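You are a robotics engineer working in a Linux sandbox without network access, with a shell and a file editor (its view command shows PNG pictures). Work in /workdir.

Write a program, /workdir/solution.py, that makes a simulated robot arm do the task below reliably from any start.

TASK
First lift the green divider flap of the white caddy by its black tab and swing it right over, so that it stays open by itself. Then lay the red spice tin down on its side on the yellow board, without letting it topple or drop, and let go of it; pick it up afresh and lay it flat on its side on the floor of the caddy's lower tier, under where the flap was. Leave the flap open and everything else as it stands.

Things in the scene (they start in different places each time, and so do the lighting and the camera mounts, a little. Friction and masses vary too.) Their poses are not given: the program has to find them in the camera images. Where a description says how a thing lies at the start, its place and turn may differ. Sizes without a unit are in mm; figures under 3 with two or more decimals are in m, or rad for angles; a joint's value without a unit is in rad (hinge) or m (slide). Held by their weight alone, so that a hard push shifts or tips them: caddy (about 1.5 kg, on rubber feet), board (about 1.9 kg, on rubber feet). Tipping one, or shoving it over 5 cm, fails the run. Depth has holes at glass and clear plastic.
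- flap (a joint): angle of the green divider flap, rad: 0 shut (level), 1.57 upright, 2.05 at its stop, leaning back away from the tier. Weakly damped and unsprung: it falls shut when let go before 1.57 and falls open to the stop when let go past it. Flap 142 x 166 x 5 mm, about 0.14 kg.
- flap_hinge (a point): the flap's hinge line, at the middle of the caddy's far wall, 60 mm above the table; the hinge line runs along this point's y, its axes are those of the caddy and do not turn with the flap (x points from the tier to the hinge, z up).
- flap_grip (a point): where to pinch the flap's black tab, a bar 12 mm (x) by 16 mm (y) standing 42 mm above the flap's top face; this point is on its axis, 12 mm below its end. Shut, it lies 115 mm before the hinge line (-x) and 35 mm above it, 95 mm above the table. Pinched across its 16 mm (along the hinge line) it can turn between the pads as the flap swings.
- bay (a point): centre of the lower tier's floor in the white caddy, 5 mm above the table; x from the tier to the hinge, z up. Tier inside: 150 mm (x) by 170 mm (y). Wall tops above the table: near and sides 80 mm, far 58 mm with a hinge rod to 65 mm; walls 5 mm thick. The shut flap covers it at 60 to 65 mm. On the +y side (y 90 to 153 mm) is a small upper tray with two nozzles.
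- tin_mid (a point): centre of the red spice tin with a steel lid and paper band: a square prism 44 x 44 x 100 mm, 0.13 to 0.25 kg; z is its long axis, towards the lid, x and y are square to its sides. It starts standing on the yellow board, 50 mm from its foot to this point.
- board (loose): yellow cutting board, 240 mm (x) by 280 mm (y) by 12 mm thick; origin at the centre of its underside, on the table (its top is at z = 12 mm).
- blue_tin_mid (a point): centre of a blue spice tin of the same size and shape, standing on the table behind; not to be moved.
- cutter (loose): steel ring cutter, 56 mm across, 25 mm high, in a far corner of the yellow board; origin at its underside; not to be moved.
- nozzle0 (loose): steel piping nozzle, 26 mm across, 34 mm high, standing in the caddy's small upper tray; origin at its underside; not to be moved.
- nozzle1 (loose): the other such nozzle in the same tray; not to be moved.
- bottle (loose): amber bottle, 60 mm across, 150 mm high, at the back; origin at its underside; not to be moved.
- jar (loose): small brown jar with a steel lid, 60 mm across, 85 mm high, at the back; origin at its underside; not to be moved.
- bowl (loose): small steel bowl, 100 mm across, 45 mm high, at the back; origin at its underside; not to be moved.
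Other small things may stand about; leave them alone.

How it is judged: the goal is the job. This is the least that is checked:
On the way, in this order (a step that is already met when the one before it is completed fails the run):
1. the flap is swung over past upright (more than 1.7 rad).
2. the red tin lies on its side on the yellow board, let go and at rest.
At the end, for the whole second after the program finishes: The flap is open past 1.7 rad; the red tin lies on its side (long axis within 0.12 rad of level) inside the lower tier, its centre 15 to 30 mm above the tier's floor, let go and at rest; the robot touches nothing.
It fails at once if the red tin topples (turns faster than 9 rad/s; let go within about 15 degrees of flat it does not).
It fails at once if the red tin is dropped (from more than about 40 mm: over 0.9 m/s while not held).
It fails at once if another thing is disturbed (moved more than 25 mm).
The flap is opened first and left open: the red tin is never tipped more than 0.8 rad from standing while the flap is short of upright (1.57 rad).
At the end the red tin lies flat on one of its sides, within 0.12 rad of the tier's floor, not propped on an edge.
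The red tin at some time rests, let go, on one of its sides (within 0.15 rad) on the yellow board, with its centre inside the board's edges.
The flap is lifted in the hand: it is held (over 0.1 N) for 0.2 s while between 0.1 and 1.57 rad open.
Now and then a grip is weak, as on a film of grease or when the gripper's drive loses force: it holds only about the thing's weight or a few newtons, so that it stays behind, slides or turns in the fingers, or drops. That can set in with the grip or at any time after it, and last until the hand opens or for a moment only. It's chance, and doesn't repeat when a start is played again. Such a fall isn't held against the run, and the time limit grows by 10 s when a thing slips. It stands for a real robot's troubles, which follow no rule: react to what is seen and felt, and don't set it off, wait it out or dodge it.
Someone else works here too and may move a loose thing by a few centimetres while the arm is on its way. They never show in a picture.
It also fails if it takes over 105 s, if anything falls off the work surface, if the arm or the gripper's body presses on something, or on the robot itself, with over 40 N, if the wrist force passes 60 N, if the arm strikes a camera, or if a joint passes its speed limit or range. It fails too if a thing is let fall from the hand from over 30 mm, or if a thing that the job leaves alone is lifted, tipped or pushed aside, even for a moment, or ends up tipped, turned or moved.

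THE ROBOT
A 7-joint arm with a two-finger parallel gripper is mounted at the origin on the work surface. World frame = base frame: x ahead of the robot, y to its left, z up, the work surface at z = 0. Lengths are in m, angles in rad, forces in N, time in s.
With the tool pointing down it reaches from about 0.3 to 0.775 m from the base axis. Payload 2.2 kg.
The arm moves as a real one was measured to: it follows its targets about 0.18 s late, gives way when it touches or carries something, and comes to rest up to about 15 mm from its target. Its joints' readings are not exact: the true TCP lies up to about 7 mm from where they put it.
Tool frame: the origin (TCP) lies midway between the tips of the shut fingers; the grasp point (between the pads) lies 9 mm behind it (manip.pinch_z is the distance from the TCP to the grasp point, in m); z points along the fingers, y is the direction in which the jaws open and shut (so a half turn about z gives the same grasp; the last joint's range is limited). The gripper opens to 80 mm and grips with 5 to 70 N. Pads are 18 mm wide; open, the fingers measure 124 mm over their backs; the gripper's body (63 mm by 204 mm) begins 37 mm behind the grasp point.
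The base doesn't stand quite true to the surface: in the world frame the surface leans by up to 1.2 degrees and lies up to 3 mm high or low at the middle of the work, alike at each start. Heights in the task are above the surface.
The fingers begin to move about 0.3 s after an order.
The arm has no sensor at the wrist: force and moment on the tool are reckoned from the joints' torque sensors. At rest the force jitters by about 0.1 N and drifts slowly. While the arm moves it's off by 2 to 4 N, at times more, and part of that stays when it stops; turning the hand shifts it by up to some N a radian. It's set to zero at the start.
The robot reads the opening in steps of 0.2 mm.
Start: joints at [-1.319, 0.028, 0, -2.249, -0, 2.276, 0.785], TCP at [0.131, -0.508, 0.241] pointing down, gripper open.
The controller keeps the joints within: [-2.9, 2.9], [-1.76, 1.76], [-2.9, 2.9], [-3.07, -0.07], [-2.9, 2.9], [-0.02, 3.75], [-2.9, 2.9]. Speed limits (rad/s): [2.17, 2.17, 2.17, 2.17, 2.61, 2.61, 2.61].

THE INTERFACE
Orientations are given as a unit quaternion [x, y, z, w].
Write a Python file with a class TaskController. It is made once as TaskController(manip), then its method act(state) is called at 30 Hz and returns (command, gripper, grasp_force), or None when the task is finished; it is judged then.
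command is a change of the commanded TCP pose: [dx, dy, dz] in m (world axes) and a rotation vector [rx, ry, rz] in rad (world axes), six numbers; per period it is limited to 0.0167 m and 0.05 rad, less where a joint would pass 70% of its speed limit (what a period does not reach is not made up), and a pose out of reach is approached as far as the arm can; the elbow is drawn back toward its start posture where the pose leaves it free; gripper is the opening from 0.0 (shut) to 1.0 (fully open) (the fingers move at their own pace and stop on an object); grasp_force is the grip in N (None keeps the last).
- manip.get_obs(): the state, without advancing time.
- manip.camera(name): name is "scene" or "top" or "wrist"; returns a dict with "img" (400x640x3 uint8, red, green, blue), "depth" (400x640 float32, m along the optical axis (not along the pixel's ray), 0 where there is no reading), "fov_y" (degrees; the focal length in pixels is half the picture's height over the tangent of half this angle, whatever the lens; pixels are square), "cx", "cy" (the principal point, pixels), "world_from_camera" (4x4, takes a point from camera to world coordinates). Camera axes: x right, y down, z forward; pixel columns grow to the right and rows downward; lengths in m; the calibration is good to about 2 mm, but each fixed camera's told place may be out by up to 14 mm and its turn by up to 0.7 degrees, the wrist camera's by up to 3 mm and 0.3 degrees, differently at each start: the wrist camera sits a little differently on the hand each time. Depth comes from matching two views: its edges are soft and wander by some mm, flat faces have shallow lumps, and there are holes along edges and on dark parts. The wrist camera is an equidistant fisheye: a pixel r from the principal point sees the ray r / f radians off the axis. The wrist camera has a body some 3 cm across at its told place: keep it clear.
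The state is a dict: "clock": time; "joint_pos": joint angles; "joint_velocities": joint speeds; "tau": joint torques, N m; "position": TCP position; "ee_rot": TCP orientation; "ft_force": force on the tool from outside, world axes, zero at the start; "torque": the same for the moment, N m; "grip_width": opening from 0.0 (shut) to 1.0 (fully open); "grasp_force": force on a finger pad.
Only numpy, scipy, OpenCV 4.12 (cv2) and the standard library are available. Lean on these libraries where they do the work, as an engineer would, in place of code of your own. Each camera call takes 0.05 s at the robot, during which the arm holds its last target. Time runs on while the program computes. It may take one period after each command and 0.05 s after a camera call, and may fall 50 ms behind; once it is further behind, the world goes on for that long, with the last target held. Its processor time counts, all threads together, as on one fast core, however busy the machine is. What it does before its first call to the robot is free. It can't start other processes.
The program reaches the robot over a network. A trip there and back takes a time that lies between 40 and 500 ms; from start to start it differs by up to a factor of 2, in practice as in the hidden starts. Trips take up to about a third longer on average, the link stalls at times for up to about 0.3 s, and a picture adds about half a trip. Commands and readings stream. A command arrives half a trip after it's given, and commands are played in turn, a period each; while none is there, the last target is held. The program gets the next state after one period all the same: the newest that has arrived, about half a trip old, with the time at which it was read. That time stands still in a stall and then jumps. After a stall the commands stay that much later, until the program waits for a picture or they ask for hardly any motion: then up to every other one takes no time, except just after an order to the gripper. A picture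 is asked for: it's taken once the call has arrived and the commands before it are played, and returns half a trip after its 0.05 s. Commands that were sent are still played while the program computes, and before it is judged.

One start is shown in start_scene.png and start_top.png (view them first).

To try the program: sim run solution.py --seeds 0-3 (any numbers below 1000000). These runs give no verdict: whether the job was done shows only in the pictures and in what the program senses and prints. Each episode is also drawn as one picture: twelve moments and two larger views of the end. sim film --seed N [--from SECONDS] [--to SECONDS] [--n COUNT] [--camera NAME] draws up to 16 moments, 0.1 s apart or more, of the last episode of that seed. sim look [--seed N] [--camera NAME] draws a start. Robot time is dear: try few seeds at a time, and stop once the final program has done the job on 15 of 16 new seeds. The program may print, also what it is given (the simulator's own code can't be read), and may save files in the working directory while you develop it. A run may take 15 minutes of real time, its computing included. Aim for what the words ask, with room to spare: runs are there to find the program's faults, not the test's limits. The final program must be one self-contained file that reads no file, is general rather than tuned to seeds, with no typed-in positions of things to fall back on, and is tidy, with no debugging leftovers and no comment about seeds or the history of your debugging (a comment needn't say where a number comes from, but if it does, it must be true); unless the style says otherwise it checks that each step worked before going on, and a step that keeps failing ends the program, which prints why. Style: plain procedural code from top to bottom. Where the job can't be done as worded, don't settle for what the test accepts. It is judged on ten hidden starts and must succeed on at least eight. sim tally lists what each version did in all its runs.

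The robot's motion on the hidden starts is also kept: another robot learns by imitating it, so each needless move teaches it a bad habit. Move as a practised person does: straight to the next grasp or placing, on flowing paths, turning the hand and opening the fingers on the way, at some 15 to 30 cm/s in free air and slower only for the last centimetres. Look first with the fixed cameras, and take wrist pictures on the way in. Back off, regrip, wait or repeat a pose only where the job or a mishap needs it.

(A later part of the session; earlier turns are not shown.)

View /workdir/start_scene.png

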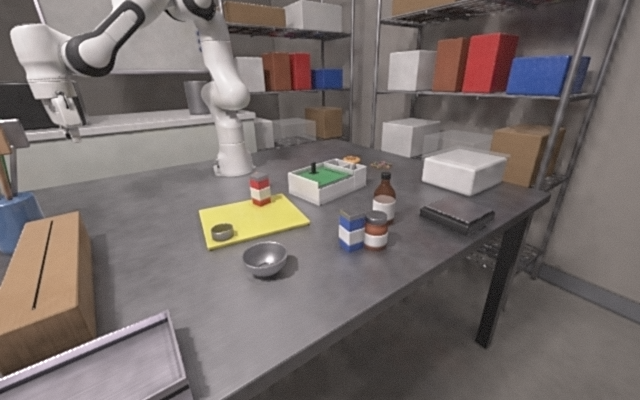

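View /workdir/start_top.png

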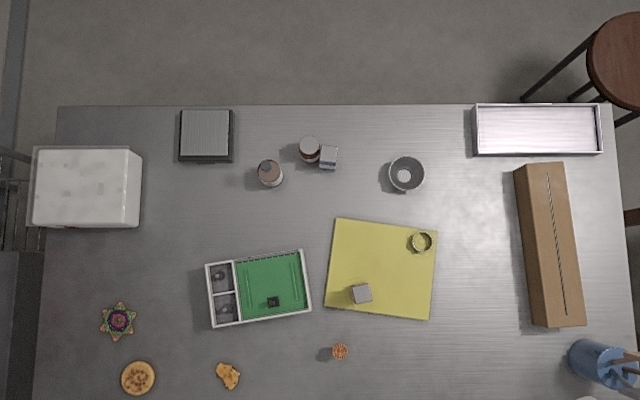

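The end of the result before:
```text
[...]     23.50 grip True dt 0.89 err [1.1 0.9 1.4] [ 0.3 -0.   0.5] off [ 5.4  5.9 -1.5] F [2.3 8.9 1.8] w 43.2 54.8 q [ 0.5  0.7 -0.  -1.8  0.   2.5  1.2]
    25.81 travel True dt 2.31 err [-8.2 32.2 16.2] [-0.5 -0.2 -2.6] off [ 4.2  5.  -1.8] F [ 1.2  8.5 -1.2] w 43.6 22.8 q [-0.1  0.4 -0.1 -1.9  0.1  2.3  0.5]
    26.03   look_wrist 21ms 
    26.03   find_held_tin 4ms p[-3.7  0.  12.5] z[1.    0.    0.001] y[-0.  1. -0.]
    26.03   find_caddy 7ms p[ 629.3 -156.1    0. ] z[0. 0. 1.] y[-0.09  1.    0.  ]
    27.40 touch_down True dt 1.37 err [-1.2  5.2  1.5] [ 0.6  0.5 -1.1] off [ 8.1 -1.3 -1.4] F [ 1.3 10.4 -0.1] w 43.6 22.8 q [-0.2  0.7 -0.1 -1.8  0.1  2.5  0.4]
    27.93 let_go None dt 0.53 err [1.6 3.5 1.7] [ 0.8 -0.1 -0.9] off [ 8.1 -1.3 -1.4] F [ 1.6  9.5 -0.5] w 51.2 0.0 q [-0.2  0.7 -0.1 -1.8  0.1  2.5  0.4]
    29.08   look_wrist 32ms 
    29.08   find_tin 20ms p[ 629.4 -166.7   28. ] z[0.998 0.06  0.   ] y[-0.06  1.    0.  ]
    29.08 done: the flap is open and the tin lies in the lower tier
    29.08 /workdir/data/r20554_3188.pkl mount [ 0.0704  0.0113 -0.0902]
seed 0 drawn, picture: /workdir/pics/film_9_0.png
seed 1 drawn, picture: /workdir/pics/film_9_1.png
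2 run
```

View /workdir/pics/film_9_0.png

```bash
cd /workdir; cat > lg.py <<'E'
import sys,pickle,numpy as np,solution as S
np.set_printoptions(precision=1,suppress=True,linewidth=200)
log,pics=pickle.load(open(sys.argv[1],'rb')); a,b,n=map(float,sys.argv[2:5])
for i,(st,T,off,op) in enumerate(log):
    if a<=st['clock']<=b and i%n==0:
        M=S.rigid(S.Rotation.from_quat(st['ee_rot']).as_matrix(),st['position']); e=S.difference(M,T)
        print('%.2f'%st['clock'],T[:3,3]*1e3,e[:3]*1e3,np.degrees(e[3:]),'off',off[:3]*1e3,'F',st['ft_force'],'w %.1f %.1f'%(st['grip_width']*80,st['grasp_force']),' '.join('%.2f'%q for q in st['joint_pos']))
E
f=data/r20554_3187.pkl; python3 lg.py $f 3.4 9.7 4; echo; python3 lg.py $f 11.3 14.3 3; echo;python3 lg.py $f 17.2 21 3; echo; python3 lg.py $f 22.4 25 3; echo; python3 lg.py $f 28 32.4 3
```

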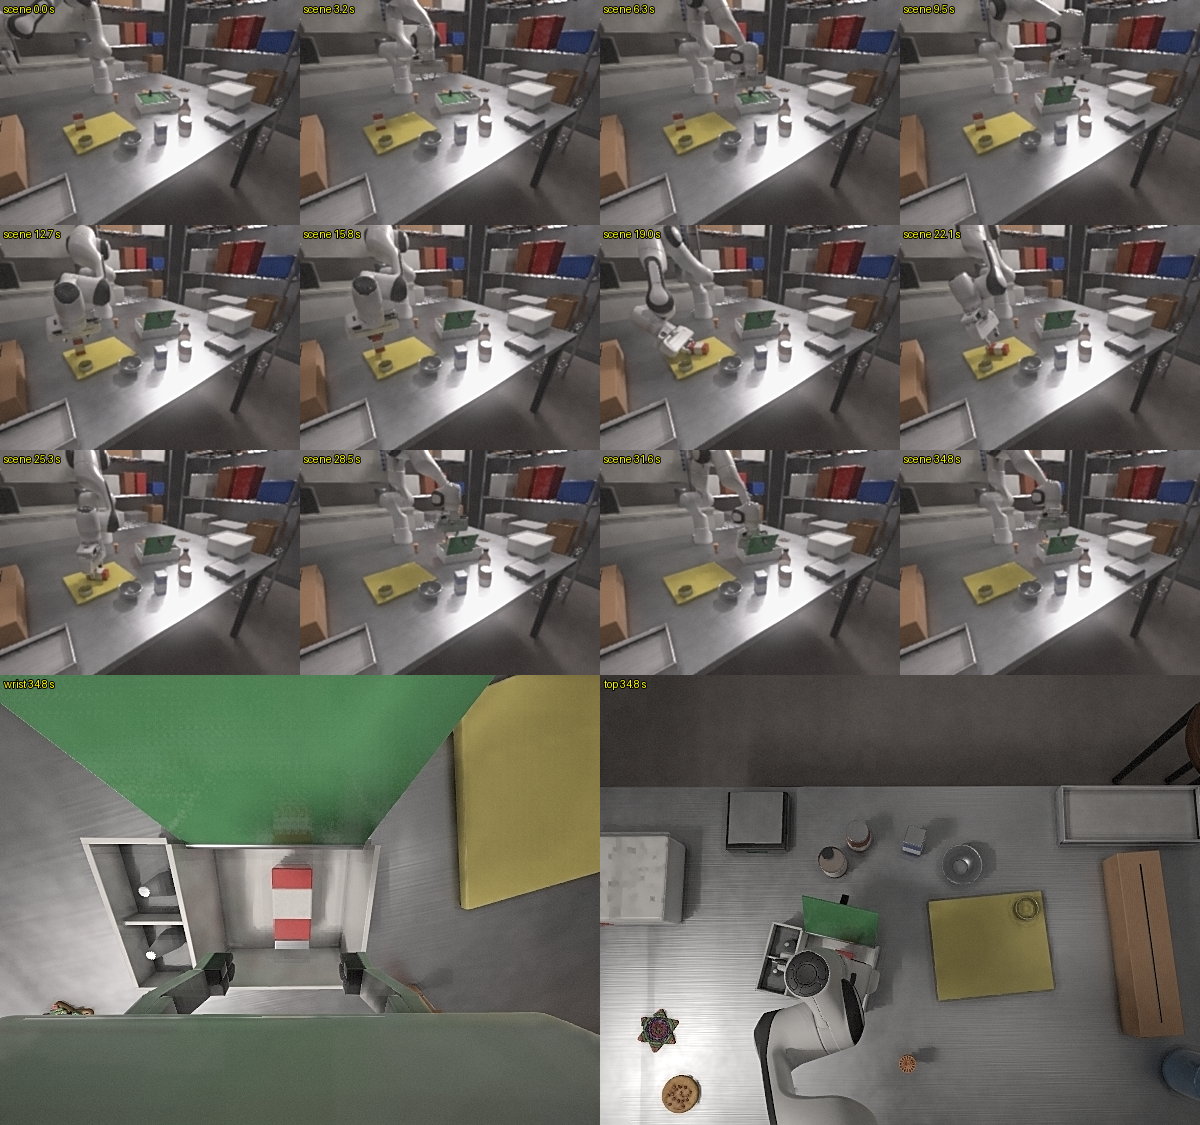

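```text
3.46 [456.  166.5 161.3] [-37.9 -64.9  13.6] [-1.1 -0.5 -4.4] off [ 0.   0.1 -0. ] F [-9.1  0.2  0.9] w 46.1 0.0 -0.37 -0.13 0.62 -2.62 0.09 2.51 1.33
3.84 [456.2 166.9 160.9] [-7.3 -1.2  2.5] [ 0.1 -0.1  0.3] off [ 0.   0.1 -0. ] F [-9.1 -2.7 -0.4] w 46.1 0.0 -0.26 0.06 0.61 -2.47 -0.06 2.52 1.46
3.97 [454.1 165.9 153.8] [-3.   0.1  7.6] [0.3 0.1 0.1] off [ 0.4 -0.2  0. ] F [-10.   -1.9  -0.6] w 46.1 0.0 -0.25 0.07 0.60 -2.46 -0.06 2.52 1.46
4.11 [449.9 163.9 135.6] [ 2.2  0.8 25.5] [ 0.3  0.1 -0.3] off [ 0.9 -0.5  0.1] F [-9.3 -0.5 -0.1] w 46.1 0.0 -0.24 0.07 0.59 -2.46 -0.06 2.52 1.46
4.24 [448.3 163.1 116. ] [ 3.6  0.9 43.6] [ 0.2  0.2 -0.3] off [ 1.5 -0.6  0.3] F [-8.  -1.9  0.8] w 46.1 0.0 -0.22 0.08 0.56 -2.46 -0.06 2.52 1.46
4.38 [448.2 163.1 103.2] [ 4.   0.1 48.9] [-0.1  0.2 -0.1] off [ 1.9 -0.1  0.1] F [-9.1 -2.   0.1] w 46.1 0.0 -0.20 0.10 0.53 -2.46 -0.09 2.53 1.47
4.51 [448.2 163.1  96.2] [ 3.7 -1.4 39.7] [-0.2  0.2  0.1] off [2.  0.  0.1] F [-8.8 -3.3  0.9] w 46.1 0.0 -0.17 0.14 0.50 -2.46 -0.12 2.57 1.50
4.64 [448.2 163.1  93.8] [ 3.  -2.  23.2] [-0.1  0.5  0.1] off [ 1.4  0.4 -0.1] F [-9.6 -3.4 -1.6] w 46.1 0.0 -0.13 0.18 0.46 -2.46 -0.16 2.61 1.52
4.78 [448.2 163.1  93.7] [ 1.9 -1.7  9. ] [0.1 0.7 0. ] off [ 0.9  0.8 -0.1] F [-8.4 -3.3 -1.1] w 46.1 0.0 -0.10 0.22 0.42 -2.46 -0.18 2.65 1.54
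4.90 [448.2 163.1  93.7] [ 1.2 -1.   2.2] [ 0.2  0.8 -0.1] off [ 0.6  1.1 -0.1] F [-8.9 -1.9 -1.4] w 46.1 0.0 -0.08 0.24 0.40 -2.46 -0.18 2.66 1.54
5.04 [448.2 163.1  93.7] [ 1.3 -0.2  0.6] [0.1 0.6 0. ] off [ 0.6  1.1 -0.1] F [-8.9 -2.3 -0.6] w 46.1 0.0 -0.06 0.24 0.38 -2.46 -0.18 2.67 1.54
5.17 [448.2 163.1  93.7] [1.6 0.6 0.2] [-0.   0.4  0.1] off [ 0.6  1.1 -0.1] F [-10.   -3.5   0.1] w 46.1 0.0 -0.04 0.24 0.36 -2.46 -0.18 2.67 1.54
5.31 [448.2 163.1  93.7] [ 1.8  0.8 -0.3] [-0.2  0.3  0.3] off [ 0.6  1.1 -0.1] F [-8.9 -3.  -0.5] w 46.1 0.0 -0.02 0.24 0.34 -2.46 -0.18 2.68 1.54
5.44 [448.2 163.1  93.7] [ 1.9  0.5 -0.8] [-0.3  0.2  0.3] off [ 0.6  1.1 -0.1] F [-9.3 -3.6  0.1] w 42.7 0.0 -0.00 0.24 0.33 -2.46 -0.18 2.68 1.54
5.58 [448.2 163.1  93.7] [ 2.1  0.1 -1.3] [-0.5  0.2  0.4] off [ 0.6  1.1 -0.1] F [-8.8 -2.9 -0.6] w 30.3 0.0 0.01 0.24 0.31 -2.46 -0.18 2.68 1.54
5.71 [448.2 163.1  93.7] [ 2.2 -0.2 -1.7] [-0.7  0.1  0.4] off [ 0.6  1.1 -0.1] F [-8.6 -3.5 -0.9] w 17.2 0.0 0.03 0.24 0.30 -2.46 -0.18 2.68 1.54
5.84 [448.3 163.1  94. ] [ 2.3  0.  -2. ] [-0.7  0.   0.3] off [ 0.6  1.1 -0.1] F [-9.8 -2.9  2.9] w 15.8 10.0 0.04 0.24 0.29 -2.46 -0.18 2.68 1.54
5.97 [450.2 162.5  99.7] [ 0.4  0.6 -7.7] [-0.8 -0.   0.2] off [ 0.6  1.1 -0.1] F [-9.5 -3.4  2.7] w 15.8 10.0 0.05 0.24 0.27 -2.46 -0.18 2.68 1.54
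6.10 [455.8 160.9 113.9] [ -5.2   2.2 -21.8] [-0.9 -0.3  0. ] off [ 0.6  1.1 -0.1] F [-9.3 -2.3  1.4] w 15.8 10.0 0.07 0.24 0.26 -2.46 -0.17 2.68 1.54
6.24 [463.8 158.6 129. ] [-13.2   4.5 -36.8] [-1.  -0.7 -0.4] off [ 0.6  1.1 -0.1] F [-7.8 -3.1 -3.9] w 15.8 10.0 0.08 0.24 0.25 -2.46 -0.16 2.68 1.54
6.38 [473.8 155.8 142.8] [-22.    6.9 -47.3] [-1.  -1.5 -0.8] off [ 0.6  1.1 -0.1] F [-8.2 -1.  -3.4] w 15.8 10.0 0.08 0.23 0.25 -2.46 -0.14 2.67 1.53
6.51 [485.4 152.4 155.1] [-29.1   8.7 -48.2] [-1.3 -2.2 -1.1] off [ 0.6  1.1 -0.1] F [-11.4  -1.6  -3. ] w 15.8 10.0 0.09 0.21 0.24 -2.45 -0.12 2.64 1.51
6.64 [498.6 148.6 165.6] [-33.3   9.5 -42. ] [-1.7 -3.2 -1.3] off [ 0.6  1.1 -0.1] F [-9.5 -0.4 -3.2] w 15.8 10.0 0.09 0.18 0.23 -2.42 -0.09 2.58 1.48
6.77 [513.  144.5 174.1] [-36.5  10.  -35.5] [-2.1 -4.3 -1.3] off [ 0.6  1.1 -0.1] F [-8.9 -2.1 -5.7] w 15.8 10.0 0.09 0.17 0.22 -2.38 -0.07 2.52 1.45
6.91 [528.4 140.1 180.5] [-39.1   9.8 -28. ] [-2.4 -5.3 -1.4] off [ 0.6  1.1 -0.1] F [-6.5 -0.6 -5.2] w 15.8 10.0 0.09 0.17 0.21 -2.33 -0.04 2.46 1.42
7.04 [544.5 135.4 184.6] [-44.1   9.1 -21.5] [-2.9 -6.2 -1.4] off [ 0.6  1.1 -0.1] F [-7.4 -2.3 -7.1] w 15.8 10.0 0.09 0.18 0.19 -2.27 -0.03 2.39 1.39
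7.17 [561.1 130.7 186.3] [-49.6   9.3 -16.6] [-3.4 -6.9 -1.5] off [ 0.6  1.1 -0.1] F [-6.8 -0.9 -7. ] w 15.8 10.0 0.09 0.20 0.17 -2.21 -0.01 2.33 1.36
7.31 [577.6 125.9 185.6] [-52.6   9.3 -11.2] [-3.8 -7.4 -1.5] off [ 0.6  1.1 -0.1] F [-8.8 -3.8 -7.8] w 16.0 10.0 0.09 0.24 0.16 -2.13 0.01 2.25 1.33
7.44 [593.9 121.2 182.5] [-55.1   9.1  -5.4] [-4.2 -7.9 -1.4] off [ 0.6  1.1 -0.1] F [-9.1 -3.6 -7.7] w 16.0 10.0 0.08 0.29 0.15 -2.05 0.02 2.17 1.31
7.58 [609.7 116.7 177. ] [-56.3   8.6   0.8] [-4.6 -8.5 -1.3] off [ 0.6  1.1 -0.1] F [-10.3  -1.8  -6.7] w 16.0 10.0 0.07 0.35 0.14 -1.95 0.03 2.09 1.28
7.70 [624.  112.5 169.7] [-57.    8.5   7. ] [-5.  -9.1 -1.2] off [ 0.6  1.1 -0.1] F [-10.6  -1.3  -5.8] w 16.0 10.0 0.06 0.41 0.13 -1.85 0.05 2.01 1.26
7.84 [633.3 109.8 163.7] [-50.7   7.    9.9] [-4.9 -8.2 -1.1] off [ 0.6  1.1 -0.1] F [-11.2  -1.7  -2.5] w 16.0 10.0 0.05 0.49 0.12 -1.73 0.06 1.91 1.24
7.97 [635.3 109.3 162.3] [-38.4   3.9   6.6] [-4.1 -5.3 -1. ] off [ 0.6  1.1 -0.1] F [-11.7  -2.9  -1.7] w 16.0 10.0 0.05 0.58 0.12 -1.60 0.07 1.80 1.23
8.11 [635.3 109.3 162.3] [-25.4   0.2   0.2] [-3.3 -2.2 -0.9] off [ 0.6  1.1 -0.1] F [-10.4  -2.1  -0.8] w 16.0 10.0 0.04 0.67 0.12 -1.47 0.08 1.71 1.21
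8.23 [635.3 109.3 162.3] [-16.4  -2.6  -5.8] [-2.7 -0.6 -0.9] off [ 0.6  1.1 -0.1] F [-12.5  -4.7   0.9] w 16.0 10.0 0.03 0.73 0.12 -1.38 0.08 1.66 1.21
8.38 [635.3 109.3 162.3] [-11.4  -3.4  -8.9] [-2.5  0.1 -0.9] off [ 0.6  1.1 -0.1] F [-12.6  -3.5   0.1] w 16.0 10.0 0.03 0.76 0.12 -1.34 0.08 1.63 1.20
8.51 [635.3 109.3 162.3] [-9.6 -2.9 -8.6] [-2.3  0.2 -0.9] off [ 0.6  1.1 -0.1] F [-8.1 -0.9  1.9] w 17.0 0.0 0.03 0.77 0.12 -1.32 0.08 1.62 1.20
8.63 [635.5 109.2 162.5] [-4.7 -2.4 -3.9] [-2.1 -0.5 -1. ] off [1.1 1.3 0.3] F [-9.3 -2.9  1.9] w 27.4 0.0 0.03 0.77 0.12 -1.31 0.09 1.62 1.20
8.77 [638.5 108.3 168.4] [-4.8 -1.2 -6.2] [-1.1  1.9 -1.1] off [1.6 1.8 0.5] F [-7.6 -2.1  1.7] w 40.5 0.0 0.03 0.77 0.12 -1.30 0.09 1.62 1.20
8.90 [646.3 106.1 183.2] [-12.1   1.1 -20.2] [ 1.1  9.  -1.2] off [1.7 1.9 0.5] F [-8.3 -1.7  1.6] w 45.6 0.0 0.03 0.77 0.12 -1.29 0.09 1.62 1.20
9.03 [655.1 103.6 199.9] [-18.6   4.1 -36.1] [ 3.5 16.5 -1.3] off [1.7 1.9 0.5] F [-10.1  -4.2   1.1] w 46.1 0.0 0.03 0.77 0.12 -1.29 0.09 1.63 1.20
9.18 [662.5 101.5 214.1] [-10.2   9.1 -43.9] [ 5.8 18.6 -1.6] off [1.7 1.9 0.5] F [-8.  -1.4  2.3] w 46.1 0.0 0.04 0.75 0.12 -1.31 0.09 1.71 1.20
9.30 [665.2 100.7 219.1] [  3.1  10.4 -35. ] [ 5.4 14.1 -1.2] off [1.7 1.9 0.5] F [-8.  -2.  -0.3] w 46.1 0.0 0.05 0.69 0.10 -1.37 0.07 1.83 1.20

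11.37 [ 555.2 -285.   157.2] [11.6 73.4 14.6] [-1.8 -7.7 -4.2] off [0.1 1.  0.6] F [-9.1 -3.9  4.5] w 80.0 0.0 -0.25 0.66 -0.09 -1.45 -0.07 1.61 0.61
11.47 [ 554.8 -286.4  157. ] [ 4.4 49.  10.7] [-1.5 -5.4 -3.4] off [0.1 1.  0.6] F [-10.4  -2.8   2. ] w 80.0 0.0 -0.27 0.71 -0.10 -1.39 -0.10 1.56 0.56
11.87 [ 554.1 -286.7  156.3] [-2.9  5.1 -1.4] [-0.2 -1.3 -2. ] off [0.1 1.  0.6] F [-8.3 -3.2  1.7] w 80.0 0.0 -0.32 0.83 -0.12 -1.23 -0.13 1.47 0.47
11.97 [ 549.5 -289.1  152. ] [3.3 8.  3.9] [-0.1 -1.4 -1.5] off [0.3 0.9 0.7] F [-7.  -3.2  2.3] w 80.0 0.0 -0.32 0.83 -0.12 -1.23 -0.13 1.46 0.47
12.07 [ 540.3 -293.7  143.2] [13.4 13.  14. ] [ 0.1 -1.7 -0.8] off [0.6 0.7 0.8] F [-7.6 -4.2  2.1] w 80.0 0.0 -0.32 0.83 -0.12 -1.22 -0.13 1.46 0.47
12.15 [ 529.7 -297.6  132.3] [24.2 16.9 25.2] [ 0.2 -1.9 -0.1] off [1.1 0.8 0.9] F [-7.8 -3.9  2.8] w 80.0 0.0 -0.32 0.83 -0.12 -1.22 -0.13 1.46 0.47
12.27 [ 519.6 -298.8  120.3] [33.4 17.  35.9] [ 0.2 -1.8  0.1] off [1.3 0.3 1. ] F [-10.1  -1.8   3.2] w 80.0 0.0 -0.32 0.83 -0.12 -1.22 -0.13 1.46 0.47
12.37 [ 510.4 -298.5  108.5] [38.7 13.5 43.4] [ 0.  -1.2 -0.1] off [ 1.5 -0.3  1. ] F [-8.4 -2.6  6.9] w 80.0 0.0 -0.32 0.84 -0.12 -1.23 -0.13 1.46 0.47
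12.47 [ 503.6 -298.1   99.7] [38.7  8.3 43. ] [-0.1 -0.8 -0.4] off [ 1.3 -0.9  1.1] F [-6.7 -3.1  5.1] w 80.0 0.0 -0.33 0.84 -0.13 -1.25 -0.14 1.48 0.47
12.56 [ 499.3 -297.9   94.2] [35.2  3.8 36.8] [-0.2 -0.4 -0.6] off [ 0.9 -1.4  1.5] F [-8.9 -2.6  4. ] w 80.0 0.0 -0.33 0.84 -0.13 -1.28 -0.14 1.51 0.47
12.67 [ 496.5 -297.8   90.7] [28.4  0.4 24.8] [-0.1 -0.1 -0.6] off [ 0.2 -1.8  2. ] F [-7.9 -3.8  2.7] w 80.0 0.0 -0.34 0.84 -0.13 -1.33 -0.14 1.55 0.47
12.77 [ 495.5 -297.7   89.3] [21.7 -0.7 13.4] [-0.1  0.3 -0.5] off [-0.8 -1.8  2.8] F [-6.8 -1.4  3.4] w 80.0 0.0 -0.34 0.84 -0.13 -1.36 -0.15 1.58 0.47
12.86 [ 495.4 -297.7   89.2] [16.5 -0.7  5. ] [-0.1  0.5 -0.3] off [-2.  -1.8  3.6] F [-8.2 -4.9  4.6] w 80.0 0.0 -0.34 0.84 -0.13 -1.39 -0.15 1.60 0.47
12.97 [ 495.4 -297.7   89.2] [12.2 -0.4 -1. ] [-0.1  0.7 -0.2] off [-3.3 -1.8  4.5] F [-7.7 -5.   4.6] w 80.0 0.0 -0.34 0.84 -0.13 -1.41 -0.15 1.62 0.47
13.07 [ 495.4 -297.7   89.2] [ 9.7  0.  -2.6] [-0.1  0.7 -0.1] off [-4.4 -1.8  5.4] F [-6.4 -3.6  4.8] w 80.0 0.0 -0.34 0.83 -0.13 -1.43 -0.16 1.63 0.47
13.17 [ 495.4 -297.7   89.2] [ 8.1  0.3 -1.5] [-0.1  0.6 -0. ] off [-5.4 -1.8  6.1] F [-8.4 -3.3  4.2] w 80.0 0.0 -0.34 0.82 -0.13 -1.44 -0.16 1.63 0.47
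13.27 [ 495.4 -297.7   89.2] [7.  0.6 0.7] [-0.1  0.5  0. ] off [-6.3 -1.9  6.4] F [-8.7 -5.3  2.6] w 80.0 0.0 -0.34 0.81 -0.13 -1.45 -0.16 1.63 0.47
13.37 [ 495.4 -297.7   89.2] [6.  0.7 2.7] [-0.2  0.3  0. ] off [-7.2 -2.   6.1] F [-9.9 -4.5  4.2] w 80.0 0.0 -0.34 0.80 -0.13 -1.46 -0.16 1.64 0.47
13.47 [ 495.4 -297.7   89.2] [4.9 0.9 4. ] [-0.2  0.2 -0. ] off [-8.  -2.1  5.5] F [-11.1  -3.    3.4] w 80.0 0.0 -0.34 0.80 -0.13 -1.47 -0.16 1.64 0.47
13.57 [ 495.4 -297.7   89.2] [3.8 0.9 4.6] [-0.2  0.1 -0. ] off [-8.7 -2.3  4.9] F [-10.1  -3.    3.7] w 80.0 0.0 -0.34 0.79 -0.13 -1.47 -0.16 1.65 0.47
13.67 [ 495.4 -297.7   89.2] [2.7 0.9 4.5] [-0.2  0.1 -0. ] off [-9.2 -2.4  4.2] F [-8.7 -3.9  3.4] w 80.0 0.0 -0.34 0.79 -0.13 -1.48 -0.16 1.65 0.47
13.77 [ 495.4 -297.7   89.2] [1.6 0.8 3.9] [-0.1  0.  -0.1] off [-9.5 -2.5  3.6] F [-7.2 -3.9  2.5] w 80.0 0.0 -0.35 0.79 -0.13 -1.49 -0.16 1.65 0.47
13.87 [ 495.4 -297.7   89.2] [0.7 0.7 3.1] [-0.1  0.  -0.1] off [-9.6 -2.6  3.1] F [-8.5 -2.8  4.6] w 80.0 0.0 -0.35 0.78 -0.13 -1.49 -0.16 1.66 0.47
13.96 [ 495.4 -297.7   89.2] [0.1 0.6 2.4] [-0.1  0.  -0.1] off [-9.6 -2.7  2.7] F [-10.1  -2.5   4.8] w 80.0 0.0 -0.35 0.78 -0.13 -1.49 -0.16 1.66 0.47
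14.07 [ 495.4 -297.7   89.2] [-0.5  0.5  1.6] [-0.1  0.  -0. ] off [-9.6 -2.8  2.4] F [-9.3 -2.1  4.3] w 80.0 0.0 -0.35 0.78 -0.13 -1.50 -0.16 1.66 0.47
14.17 [ 495.4 -297.7   89.2] [-0.9  0.5  1.1] [-0.1  0.  -0. ] off [-9.5 -2.9  2.2] F [-9.  -2.3  4.9] w 80.0 0.0 -0.35 0.78 -0.13 -1.50 -0.16 1.66 0.47
14.27 [ 495.4 -297.7   89.2] [-1.1  0.4  0.8] [-0.  0. -0.] off [-9.5 -2.9  2.2] F [-9.6 -2.5  4.8] w 80.0 0.0 -0.35 0.78 -0.13 -1.50 -0.16 1.66 0.47

17.27 [ 536.6 -235.5  110. ] [-14.6  -8.9   2.9] [-4.3 12.  -3.9] off [-8.9 -2.9  2.1] F [ -7.7 -10.4  -7.9] w 43.4 55.0 -0.98 0.48 0.40 -2.10 0.81 2.37 -1.26
17.65 [ 536.7 -235.6  107.6] [-18.6  -1.8  -2.5] [-0.6  3.   1.4] off [-8.9 -2.9  2.1] F [ -9.4 -10.  -11.1] w 43.4 55.0 -1.08 0.53 0.46 -2.09 0.90 2.29 -1.50
17.76 [ 537.2 -236.    98.4] [-17.5  -0.7   7.9] [-0.7  2.2  1.6] off [-8.9 -2.9  2.1] F [-9.7 -7.  -8.4] w 43.4 55.0 -1.08 0.53 0.46 -2.09 0.90 2.29 -1.51
17.86 [ 537.4 -236.4   83.5] [-16.4   0.5  23.8] [-0.9  1.7  1.8] off [-7.5 -3.2  2.5] F [-8.9 -6.7 -8.6] w 43.4 55.0 -1.08 0.53 0.47 -2.09 0.90 2.29 -1.51
17.96 [ 537.1 -236.7   67.7] [-16.1   1.1  39.2] [-0.8  1.6  1.8] off [-5.3 -3.3  3. ] F [-8.4 -8.1 -7.5] w 43.4 55.0 -1.08 0.53 0.47 -2.09 0.90 2.29 -1.51
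18.06 [ 536.8 -237.    54.9] [-15.8   2.2  48.7] [-0.5  1.7  1.8] off [-2.9 -3.4  3.1] F [-7.1 -7.2 -5.5] w 43.4 55.0 -1.08 0.54 0.47 -2.08 0.90 2.29 -1.51
18.16 [ 536.6 -237.1   47.3] [-15.5   2.7  48. ] [-0.2  1.8  1.7] off [-2.1 -3.4  3.2] F [-7.4 -7.4 -7.7] w 43.4 55.0 -1.08 0.57 0.47 -2.08 0.90 2.30 -1.51
18.26 [ 536.4 -237.2   42.6] [-14.8   2.4  39.7] [0.  1.8 1.6] off [-2.1 -3.4  3.2] F [-8.4 -9.  -6.4] w 43.4 55.0 -1.08 0.60 0.47 -2.07 0.90 2.32 -1.53
18.36 [ 536.3 -237.3   38.1] [-13.8   2.5  29.6] [0.2 1.7 1.5] off [-0.6 -3.6  3.2] F [-8.8 -9.3 -7. ] w 43.4 55.0 -1.08 0.64 0.47 -2.05 0.90 2.34 -1.54
18.44 [ 536.2 -237.3   34.3] [-12.9   2.8  22.8] [0.5 1.7 1.4] off [ 1.5 -4.   3.2] F [-7.6 -8.9 -6.1] w 43.4 55.0 -1.07 0.67 0.47 -2.04 0.90 2.35 -1.55
18.56 [ 536.1 -237.4   32.4] [-11.9   2.8  14.8] [0.7 1.5 1.4] off [ 3.4 -4.4  3.2] F [-8.5 -8.2 -7.5] w 43.4 55.0 -1.07 0.70 0.47 -2.03 0.90 2.36 -1.57
18.66 [ 536.1 -237.4   32.1] [-10.6   2.   10.2] [0.7 1.4 1.3] off [ 5.1 -4.7  3.2] F [-8.7 -7.  -8.7] w 43.4 55.0 -1.07 0.71 0.47 -2.02 0.90 2.36 -1.57
18.76 [ 536.1 -237.4   32.1] [-8.8  0.9  7.2] [0.6 1.2 1.2] off [ 5.1 -4.7  3.2] F [-8.9 -7.6 -8.3] w 43.4 55.0 -1.07 0.72 0.47 -2.01 0.90 2.37 -1.58
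18.85 [ 536.1 -237.4   32.1] [-6.9 -0.   5.3] [0.5 1.  1. ] off [ 5.1 -4.7  3.2] F [-7.6 -9.  -8.1] w 43.4 55.0 -1.07 0.73 0.47 -2.00 0.91 2.37 -1.58
18.96 [ 536.1 -237.4   32.1] [-5.1 -0.7  4. ] [0.4 0.8 0.9] off [ 5.1 -4.7  3.2] F [ -5.6 -10.2  -8.1] w 43.4 55.0 -1.07 0.74 0.47 -2.00 0.91 2.38 -1.58
19.06 [ 536.1 -237.4   32.1] [-4.2 -1.   3.6] [0.3 0.7 0.8] off [ 5.1 -4.7  3.2] F [-6.  -9.9 -8.3] w 43.4 55.0 -1.07 0.74 0.47 -2.00 0.91 2.38 -1.59
19.16 [ 536.1 -237.4   31.7] [-3.9 -1.3  4. ] [0.3 0.7 0.8] off [ 5.1 -4.7  3.2] F [-6.4 -8.9 -7.9] w 43.4 55.0 -1.07 0.74 0.47 -1.99 0.91 2.38 -1.59
19.26 [ 536.1 -237.4   31.1] [-3.7 -1.5  4.7] [0.2 0.7 0.8] off [ 5.1 -4.7  3.2] F [-6.6 -8.2 -8. ] w 43.4 55.0 -1.07 0.74 0.47 -1.99 0.91 2.38 -1.59
19.36 [ 536.1 -237.4   30.5] [-3.7 -1.6  5.4] [0.2 0.7 0.8] off [ 5.1 -4.7  3.2] F [-7.5 -8.6 -8.7] w 43.4 55.0 -1.07 0.74 0.47 -1.99 0.91 2.38 -1.59
19.46 [ 536.1 -237.4   29.9] [-3.7 -1.6  5.8] [0.2 0.7 0.8] off [ 5.1 -4.7  3.2] F [-6.9 -8.3 -8.3] w 43.4 55.0 -1.07 0.74 0.47 -1.99 0.91 2.38 -1.59
19.56 [ 536.1 -237.4   29.3] [-3.8 -1.7  6.1] [0.2 0.7 0.8] off [ 5.1 -4.7  3.2] F [-5.8 -7.4 -7.7] w 43.4 55.0 -1.07 0.74 0.47 -1.99 0.91 2.38 -1.59
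19.66 [ 536.1 -237.4   28.7] [-3.9 -1.6  6.1] [0.2 0.7 0.7] off [ 5.1 -4.7  3.2] F [-6.7 -6.6 -6.7] w 43.4 55.0 -1.07 0.74 0.47 -1.99 0.91 2.38 -1.59
19.75 [ 536.1 -237.4   28.1] [-3.7 -1.7  6.4] [0.2 0.7 0.8] off [ 5.1 -4.7  3.2] F [-7.  -7.1 -5.5] w 43.4 55.0 -1.07 0.74 0.47 -1.99 0.91 2.38 -1.59
19.86 [ 536.1 -237.4   27.5] [-3.5 -1.6  7. ] [0.2 0.7 0.8] off [ 5.1 -4.7  3.2] F [-7.  -7.5 -5.9] w 43.4 55.0 -1.07 0.74 0.47 -1.99 0.91 2.38 -1.59
19.96 [ 536.1 -237.4   26.9] [-3.3 -1.6  7.5] [0.2 0.6 0.8] off [ 5.1 -4.7  3.2] F [-7.4 -7.4 -5.1] w 43.4 55.0 -1.07 0.74 0.47 -1.99 0.91 2.38 -1.59
20.06 [ 536.1 -237.4   26.3] [-3.1 -1.6  8. ] [0.2 0.6 0.8] off [ 5.1 -4.7  3.2] F [-7.2 -7.  -4.7] w 43.4 55.0 -1.07 0.74 0.47 -1.99 0.91 2.38 -1.59
20.16 [ 536.1 -237.4   25.7] [-2.9 -1.5  8.5] [0.2 0.6 0.8] off [ 5.1 -4.7  3.2] F [-7.3 -6.8 -4.6] w 43.4 55.0 -1.07 0.74 0.47 -1.99 0.91 2.38 -1.59
20.26 [ 536.1 -237.4   25.5] [-2.7 -1.5  8.7] [0.2 0.6 0.8] off [ 5.1 -4.7  3.2] F [-7.6 -7.1 -4.8] w 43.4 55.0 -1.07 0.74 0.47 -1.99 0.91 2.38 -1.59
20.36 [ 536.1 -237.4   25.5] [-2.5 -1.5  8.6] [0.2 0.5 0.8] off [ 5.1 -4.7  3.2] F [-8.  -8.  -4.5] w 43.4 55.0 -1.07 0.75 0.47 -1.99 0.91 2.38 -1.59
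20.46 [ 536.1 -237.4   25.5] [-2.3 -1.5  8.5] [0.3 0.5 0.8] off [ 5.1 -4.7  3.2] F [-7.4 -8.2 -4.4] w 43.4 55.0 -1.07 0.75 0.47 -1.99 0.91 2.38 -1.59
20.56 [ 536.1 -237.4   25.5] [-2.1 -1.4  8.5] [0.3 0.5 0.8] off [ 5.1 -4.7  3.2] F [-6.7 -8.4 -4.5] w 43.4 55.0 -1.07 0.75 0.47 -1.99 0.91 2.38 -1.59
20.66 [ 536.1 -237.4   25.5] [-1.9 -1.4  8.5] [0.2 0.5 0.8] off [ 5.1 -4.7  3.2] F [-6.5 -8.2 -4.8] w 43.4 55.0 -1.07 0.75 0.47 -1.99 0.91 2.38 -1.59
20.76 [ 536.1 -237.4   25.6] [-1.8 -1.3  8. ] [0.2 0.5 0.8] off [ 5.2 -4.6  2.8] F [-6.5 -7.8 -4.6] w 49.5 0.0 -1.07 0.75 0.47 -1.99 0.91 2.39 -1.59
20.85 [ 534.9 -238.9   27.1] [-0.5  0.5  5.7] [0.2 0.5 0.7] off [ 5.4 -4.6  1.8] F [-7.  -8.4 -4.7] w 58.2 0.0 -1.07 0.75 0.47 -1.99 0.91 2.39 -1.59
20.96 [ 530.6 -244.4   33.1] [ 3.9  6.3 -1.1] [0.2 0.5 0.7] off [ 5.3 -4.9  1.3] F [-7.4 -8.  -5.7] w 68.9 0.0 -1.07 0.75 0.47 -1.99 0.91 2.39 -1.59

22.67 [ 550.5 -221.   102.4] [ 6.9  1.6 -1.8] [ 1.2 -2.7  0.3] off [ 4.8 -5.6 -0. ] F [ -9.2 -12.   -2.3] w 80.0 0.0 -0.38 0.46 0.00 -2.05 0.02 2.53 -0.51
22.77 [ 550.9 -221.7   93.1] [ 5.3 -0.7  7.4] [ 1.  -2.2 -0.2] off [ 4.8 -5.6 -0. ] F [-9.  -9.9 -1. ] w 80.0 0.0 -0.38 0.46 -0.00 -2.05 0.02 2.53 -0.51
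22.87 [ 551.1 -222.4   78.8] [ 4.5 -1.5 21.8] [ 0.9 -1.9 -0.5] off [ 4.6 -5.5 -0. ] F [-9.1 -8.6 -0.8] w 80.0 0.0 -0.38 0.46 -0.01 -2.05 0.02 2.53 -0.51
22.97 [ 550.9 -222.7   66.5] [ 4.5 -1.4 34.1] [ 0.9 -1.9 -0.5] off [ 3.9 -5.1 -0.1] F [-8.9 -8.8 -0.4] w 80.0 0.0 -0.38 0.46 -0.01 -2.05 0.02 2.53 -0.51
23.06 [ 550.8 -222.8   58.6] [ 4.2 -1.1 40.5] [ 0.9 -1.8 -0.5] off [ 3.2 -4.6 -0. ] F [ -9.5 -11.    0.7] w 80.0 0.0 -0.38 0.46 -0.01 -2.05 0.02 2.53 -0.51
23.17 [ 550.8 -222.9   53.5] [ 3.7 -0.8 38.1] [ 0.9 -1.7 -0.5] off [ 2.6 -4.3 -0. ] F [-9.5 -9.6 -1.7] w 80.0 0.0 -0.38 0.48 -0.01 -2.05 0.02 2.54 -0.51
23.27 [ 550.7 -222.9   51.1] [ 2.4 -0.4 28.3] [ 0.9 -1.5 -0.5] off [ 2.2 -4.1 -0.1] F [-10.8 -10.8  -2. ] w 80.0 0.0 -0.38 0.50 -0.01 -2.05 0.02 2.56 -0.51
23.36 [ 550.7 -222.9   50.8] [ 0.6  0.1 17. ] [ 0.9 -1.2 -0.4] off [ 2.1 -4.1 -0.2] F [-10.3 -11.3  -1.3] w 80.0 0.0 -0.38 0.52 -0.01 -2.05 0.01 2.58 -0.51
23.47 [ 550.7 -222.9   50.8] [-1.5  0.5  6.6] [ 0.9 -0.9 -0.2] off [ 2.2 -4.1 -0.2] F [ -9.9 -10.4  -0.3] w 80.0 0.0 -0.38 0.54 -0.01 -2.05 0.01 2.59 -0.51
23.57 [ 550.7 -222.9   50.8] [-2.9  0.6  1.7] [ 0.8 -0.6 -0. ] off [ 2.6 -4.2 -0.2] F [ -8.7 -12.6  -1.6] w 80.0 0.0 -0.38 0.55 -0.01 -2.05 0.00 2.60 -0.51
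23.67 [ 550.7 -222.9   50.8] [-3.3  0.5  0.6] [ 0.7 -0.5  0.1] off [ 3.1 -4.3 -0.2] F [-10.  -13.5  -1. ] w 80.0 0.0 -0.37 0.55 -0.01 -2.05 0.00 2.60 -0.51
23.77 [ 550.7 -222.9   50.8] [-2.6  0.3  1.1] [ 0.5 -0.5  0.2] off [ 3.5 -4.3 -0.2] F [-10.1 -12.9  -1.4] w 80.0 0.0 -0.37 0.55 -0.01 -2.05 -0.00 2.60 -0.51
23.86 [ 550.7 -222.9   50.8] [-1.7  0.3  1.7] [ 0.3 -0.6  0.2] off [ 3.8 -4.4 -0.4] F [ -9.6 -12.7  -2.1] w 80.0 0.0 -0.37 0.55 -0.01 -2.05 -0.01 2.60 -0.50
23.96 [ 550.7 -222.9   50.8] [-1.   0.2  2.2] [ 0.2 -0.6  0.2] off [ 4.  -4.4 -0.7] F [ -9.9 -10.9  -2.8] w 80.0 0.0 -0.37 0.55 -0.02 -2.05 -0.01 2.60 -0.50
24.06 [ 550.7 -222.9   50.8] [-0.6  0.3  2.5] [ 0.1 -0.6  0.2] off [ 4.1 -4.5 -1. ] F [ -9.4 -11.8  -3.7] w 80.0 0.0 -0.36 0.55 -0.02 -2.05 -0.01 2.60 -0.50
24.06 [ 550.7 -222.9   50.8] [-0.6  0.3  2.5] [ 0.1 -0.6  0.2] off [ 4.1 -4.5 -1. ] F [ -9.4 -11.8  -3.7] w 80.0 0.0 -0.36 0.55 -0.02 -2.05 -0.01 2.60 -0.50
24.06 [ 550.7 -222.9   50.8] [-0.6  0.3  2.5] [ 0.1 -0.6  0.2] off [ 4.1 -4.5 -1. ] F [ -9.4 -11.8  -3.7] w 80.0 0.0 -0.36 0.55 -0.02 -2.05 -0.01 2.60 -0.50
24.37 [ 550.7 -222.9   50.8] [0.1 0.2 2.7] [-0.1 -0.6  0.2] off [ 4.1 -4.5 -1.5] F [ -8.2 -12.6  -1.8] w 80.0 0.0 -0.36 0.55 -0.02 -2.04 -0.01 2.60 -0.49
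24.47 [ 550.7 -222.9   50.8] [0.2 0.2 2.6] [-0.2 -0.6  0.1] off [ 4.1 -4.5 -1.8] F [ -9.1 -12.6  -1.7] w 80.0 0.0 -0.36 0.55 -0.02 -2.04 -0.01 2.60 -0.49
24.56 [ 550.7 -222.9   50.8] [0.2 0.1 2.4] [-0.2 -0.5  0.1] off [ 4.  -4.5 -2.2] F [ -9.4 -11.5  -1.5] w 80.0 0.0 -0.36 0.55 -0.02 -2.04 -0.01 2.60 -0.49
24.66 [ 550.7 -222.9   50.8] [0.3 0.  2.3] [-0.2 -0.5  0.1] off [ 4.  -4.5 -2.6] F [ -9.5 -11.2  -0.9] w 80.0 0.0 -0.36 0.56 -0.02 -2.04 -0.02 2.60 -0.49
24.77 [ 550.7 -222.9   50.8] [ 0.3 -0.   2. ] [-0.2 -0.5  0.1] off [ 4.  -4.5 -2.9] F [-10.5 -11.   -1.1] w 80.0 0.0 -0.36 0.56 -0.02 -2.04 -0.02 2.60 -0.49
24.87 [ 550.7 -222.9   50.8] [ 0.4 -0.1  1.6] [-0.2 -0.5  0.1] off [ 3.9 -4.5 -3.1] F [-10.5 -11.   -1.1] w 80.0 0.0 -0.36 0.56 -0.02 -2.04 -0.02 2.60 -0.49
24.97 [ 550.7 -222.9   50.8] [ 0.5 -0.1  1.2] [-0.2 -0.5  0.1] off [ 3.9 -4.5 -3.1] F [-10.4 -11.2  -0.9] w 80.0 0.0 -0.36 0.56 -0.02 -2.04 -0.02 2.60 -0.49

28.40 [484.4 141.9 142. ] [ 2.3 -0.2 -2.4] [-0.3  2.   0.8] off [ 3.4 -4.4 -3. ] F [-7.1 -1.5 -1.4] w 43.4 55.0 0.22 0.19 0.06 -2.33 -0.03 2.47 1.36
28.42 [485.2 144.  135.6] [ 1.5 -2.4  3.5] [-0.5  2.2 -0.1] off [ 3.4 -4.4 -3. ] F [-8.  -1.9 -2.1] w 43.4 55.0 0.22 0.19 0.06 -2.33 -0.03 2.47 1.36
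28.42 [486.5 147.3 122.6] [ 0.2 -5.8 16.5] [-0.9  2.5 -1.5] off [ 3.4 -4.4 -3. ] F [-8.  -1.9 -2.1] w 43.4 55.0 0.22 0.19 0.06 -2.33 -0.03 2.47 1.36
28.69 [487.3 149.3 107. ] [-0.  -9.2 31.2] [-1.1  2.6 -2.9] off [ 3.2 -4.1 -3. ] F [-6.7 -1.4 -2.3] w 43.4 55.0 0.22 0.19 0.06 -2.33 -0.03 2.48 1.37
28.81 [487.5 149.6  91.1] [-0.1 -9.4 47.1] [-1.1  2.7 -3.1] off [ 2.8 -3.6 -3. ] F [-6.9 -0.7 -2.2] w 43.4 55.0 0.22 0.19 0.06 -2.33 -0.03 2.48 1.37
28.91 [487.5 149.5  75.7] [ 0.  -9.4 62.6] [-1.1  2.6 -3.1] off [ 2.7 -3.5 -3. ] F [-7.4 -1.2 -1.8] w 43.4 55.0 0.22 0.19 0.06 -2.33 -0.03 2.48 1.37
29.01 [487.5 149.5  63.8] [ 1.  -9.  73.7] [-1.   2.4 -3.1] off [ 2.7 -3.5 -3. ] F [-8.1 -1.9 -0.5] w 43.4 55.0 0.22 0.19 0.06 -2.33 -0.03 2.48 1.37
29.11 [487.5 149.5  57. ] [ 2.5 -8.1 75.4] [-0.9  1.9 -2.9] off [ 2.7 -3.5 -3. ] F [-9.9 -4.5 -0.8] w 43.4 55.0 0.23 0.21 0.06 -2.34 -0.03 2.50 1.37
29.21 [487.5 149.5  52.3] [ 3.4 -6.2 68.7] [-0.8  1.5 -2.5] off [ 2.7 -3.5 -3. ] F [-10.   -3.3  -1.3] w 43.4 55.0 0.23 0.23 0.06 -2.34 -0.04 2.54 1.37
29.31 [487.5 149.5  47.9] [ 3.1 -4.1 57.2] [-0.6  1.3 -2.1] off [ 2.3 -3.1 -3.3] F [-8.  -2.5 -0.5] w 43.4 55.0 0.23 0.27 0.06 -2.34 -0.04 2.59 1.37
29.41 [487.5 149.5  44.4] [ 2.  -2.6 42.9] [-0.5  1.2 -1.8] off [ 2.  -2.6 -3.6] F [-7.2 -2.4 -3.6] w 43.4 55.0 0.23 0.31 0.06 -2.34 -0.04 2.63 1.37
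29.51 [487.5 149.5  42.9] [ 0.4 -2.1 27.8] [-0.4  1.3 -1.6] off [ 1.8 -2.2 -3.7] F [-9.7 -2.2 -2.1] w 43.4 55.0 0.23 0.35 0.06 -2.34 -0.05 2.67 1.37
29.61 [487.5 149.5  42.7] [-1.4 -2.4 15.1] [-0.4  1.4 -1.6] off [ 1.9 -1.9 -3.7] F [-8.1 -2.2 -4.7] w 43.4 55.0 0.24 0.38 0.05 -2.34 -0.05 2.70 1.37
29.71 [487.5 149.5  42.7] [-2.4 -2.9  7.2] [-0.4  1.4 -1.6] off [ 1.9 -1.9 -3.7] F [-7.1 -2.3 -3.3] w 43.4 55.0 0.24 0.40 0.05 -2.34 -0.05 2.71 1.37
29.81 [487.5 149.5  42.7] [-2.7 -3.   2.9] [-0.3  1.3 -1.6] off [ 1.9 -1.9 -3.7] F [-9.9 -0.1 -0.1] w 43.4 55.0 0.24 0.41 0.05 -2.34 -0.05 2.73 1.37
29.91 [487.5 149.5  42.7] [-1.3 -2.1  2.4] [-0.2  0.9 -1.5] off [ 1.9 -1.9 -3.7] F [-10.2  -0.8  -0.7] w 43.4 55.0 0.24 0.41 0.05 -2.34 -0.05 2.74 1.37
30.00 [487.5 149.5  42.7] [-0.6 -1.5  2.1] [-0.1  0.6 -1.4] off [ 1.9 -1.9 -3.7] F [-10.3  -2.    2.2] w 43.4 55.0 0.24 0.41 0.05 -2.34 -0.05 2.74 1.37
30.11 [487.5 149.5  42.3] [ 0.2 -0.9  2.4] [-0.1  0.4 -1.3] off [ 1.9 -1.9 -3.7] F [-9.7 -3.6  1.9] w 43.4 55.0 0.25 0.41 0.04 -2.34 -0.05 2.75 1.37
30.15 [487.5 149.5  41.7] [ 0.3 -0.8  3. ] [-0.1  0.3 -1.2] off [ 1.9 -1.9 -3.7] F [-9.2 -2.8  2.4] w 43.4 55.0 0.25 0.41 0.04 -2.34 -0.05 2.75 1.37
30.15 [487.5 149.5  41.1] [ 0.3 -0.8  3.6] [-0.1  0.3 -1.2] off [ 1.9 -1.9 -3.7] F [-9.2 -2.8  2.4] w 43.4 55.0 0.25 0.41 0.04 -2.34 -0.05 2.75 1.37
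30.41 [487.5 149.5  40.5] [ 0.6 -0.6  4.2] [-0.1  0.2 -1.1] off [ 1.9 -1.9 -3.7] F [-8.6 -2.5  1.7] w 43.4 55.0 0.25 0.41 0.04 -2.34 -0.05 2.75 1.36
30.51 [487.5 149.5  39.9] [ 0.6 -0.6  4.9] [-0.2  0.2 -1.1] off [ 1.9 -1.9 -3.7] F [-8.4 -2.5  1.7] w 43.4 55.0 0.25 0.41 0.04 -2.34 -0.05 2.75 1.36
30.60 [487.5 149.5  39.3] [ 0.6 -0.6  5.5] [-0.2  0.2 -1. ] off [ 1.9 -1.9 -3.7] F [-8.3 -2.7  2.5] w 43.4 55.0 0.25 0.41 0.04 -2.34 -0.05 2.75 1.36
30.71 [487.5 149.5  38.7] [ 0.7 -0.6  6. ] [-0.2  0.2 -1. ] off [ 1.9 -1.9 -3.7] F [-8.7 -2.6  3.3] w 43.4 55.0 0.25 0.41 0.04 -2.34 -0.05 2.75 1.36
30.80 [487.5 149.5  38.1] [ 0.7 -0.6  6.6] [-0.2  0.1 -1. ] off [ 1.9 -1.9 -3.7] F [-8.9 -2.6  3.6] w 43.4 55.0 0.26 0.41 0.04 -2.34 -0.05 2.75 1.36
30.91 [487.5 149.5  37.5] [ 0.8 -0.5  7.2] [-0.2  0.1 -0.9] off [ 1.9 -1.9 -3.7] F [-9.3 -2.9  4.7] w 43.4 55.0 0.26 0.41 0.03 -2.34 -0.05 2.75 1.36
31.01 [487.5 149.5  36.9] [ 0.8 -0.5  7.8] [-0.3  0.1 -0.9] off [ 1.9 -1.9 -3.7] F [-9.2 -3.1  4.8] w 43.4 55.0 0.26 0.41 0.03 -2.34 -0.05 2.75 1.36
31.10 [487.5 149.5  36.5] [ 0.9 -0.5  8.2] [-0.3  0.1 -0.9] off [ 1.9 -1.9 -3.7] F [-9.7 -3.   5.4] w 43.4 55.0 0.26 0.41 0.03 -2.34 -0.05 2.75 1.36
31.21 [487.5 149.5  36.5] [ 1.  -0.4  8.2] [-0.3  0.  -0.9] off [ 1.9 -1.9 -3.7] F [-9.4 -3.2  5.5] w 43.4 55.0 0.26 0.41 0.03 -2.34 -0.05 2.75 1.36
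31.30 [487.5 149.5  36.5] [ 1.  -0.4  8.2] [-0.3  0.  -0.8] off [ 1.9 -1.9 -3.7] F [-9.1 -3.3  5.6] w 43.4 55.0 0.26 0.41 0.03 -2.34 -0.05 2.75 1.36
31.41 [487.5 149.5  36.5] [ 1.1 -0.4  8.2] [-0.3 -0.  -0.8] off [ 1.9 -1.9 -3.7] F [-9.1 -3.1  6. ] w 43.4 55.0 0.26 0.41 0.03 -2.34 -0.05 2.75 1.36
31.51 [487.5 149.5  36.5] [ 1.2 -0.4  8.2] [-0.3 -0.  -0.8] off [ 1.9 -1.9 -3.7] F [-9.6 -3.2  6.3] w 43.4 55.0 0.26 0.41 0.03 -2.34 -0.05 2.76 1.36
31.61 [487.5 149.5  36.5] [ 1.2 -0.4  8.2] [-0.3 -0.1 -0.8] off [ 1.9 -1.9 -3.7] F [-9.9 -3.3  6.5] w 43.4 55.0 0.26 0.41 0.03 -2.34 -0.05 2.76 1.36
31.69 [487.5 149.5  36.5] [ 1.3 -0.3  8.2] [-0.3 -0.1 -0.7] off [ 1.9 -1.9 -3.7] F [-9.7 -3.1  6.4] w 43.4 55.0 0.27 0.41 0.03 -2.34 -0.05 2.76 1.36
31.81 [487.5 149.5  36.5] [ 1.3 -0.3  8.1] [-0.4 -0.1 -0.7] off [ 1.9 -1.9 -3.7] F [-8.3 -2.9  1.6] w 44.4 0.0 0.27 0.41 0.03 -2.34 -0.05 2.76 1.36
31.82 [487.5 149.5  36.5] [ 1.3 -0.3  8. ] [-0.4 -0.1 -0.7] off [ 1.9 -1.9 -3.7] F [-7.9 -2.7  1.7] w 44.9 0.0 0.27 0.42 0.03 -2.34 -0.05 2.76 1.36
31.99 [487.5 149.5  36.6] [ 0.7 -0.7  4.7] [-0.4 -0.  -0.7] off [ 1.9 -1.9 -4. ] F [-8.9 -2.4  6.7] w 60.6 0.0 0.27 0.42 0.02 -2.34 -0.05 2.76 1.36
32.11 [487.5 149.5  39.6] [ 0.7 -0.8  1.7] [-0.4 -0.1 -0.7] off [ 1.8 -1.7 -4.4] F [-8.7 -2.2  5.7] w 65.5 0.0 0.27 0.42 0.02 -2.34 -0.05 2.76 1.36
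32.21 [487.5 149.5  51.2] [ 0.7 -0.8 -9.9] [-0.5 -0.1 -0.7] off [ 1.7 -1.6 -4.3] F [-8.7 -2.2  5.3] w 66.0 0.0 0.27 0.42 0.02 -2.34 -0.05 2.76 1.36
32.31 [487.5 149.5  69.9] [  0.7  -0.8 -28.6] [-0.5 -0.1 -0.7] off [ 1.6 -1.5 -4.1] F [-8.5 -2.2  4.8] w 66.0 0.0 0.27 0.42 0.02 -2.34 -0.05 2.76 1.36
```

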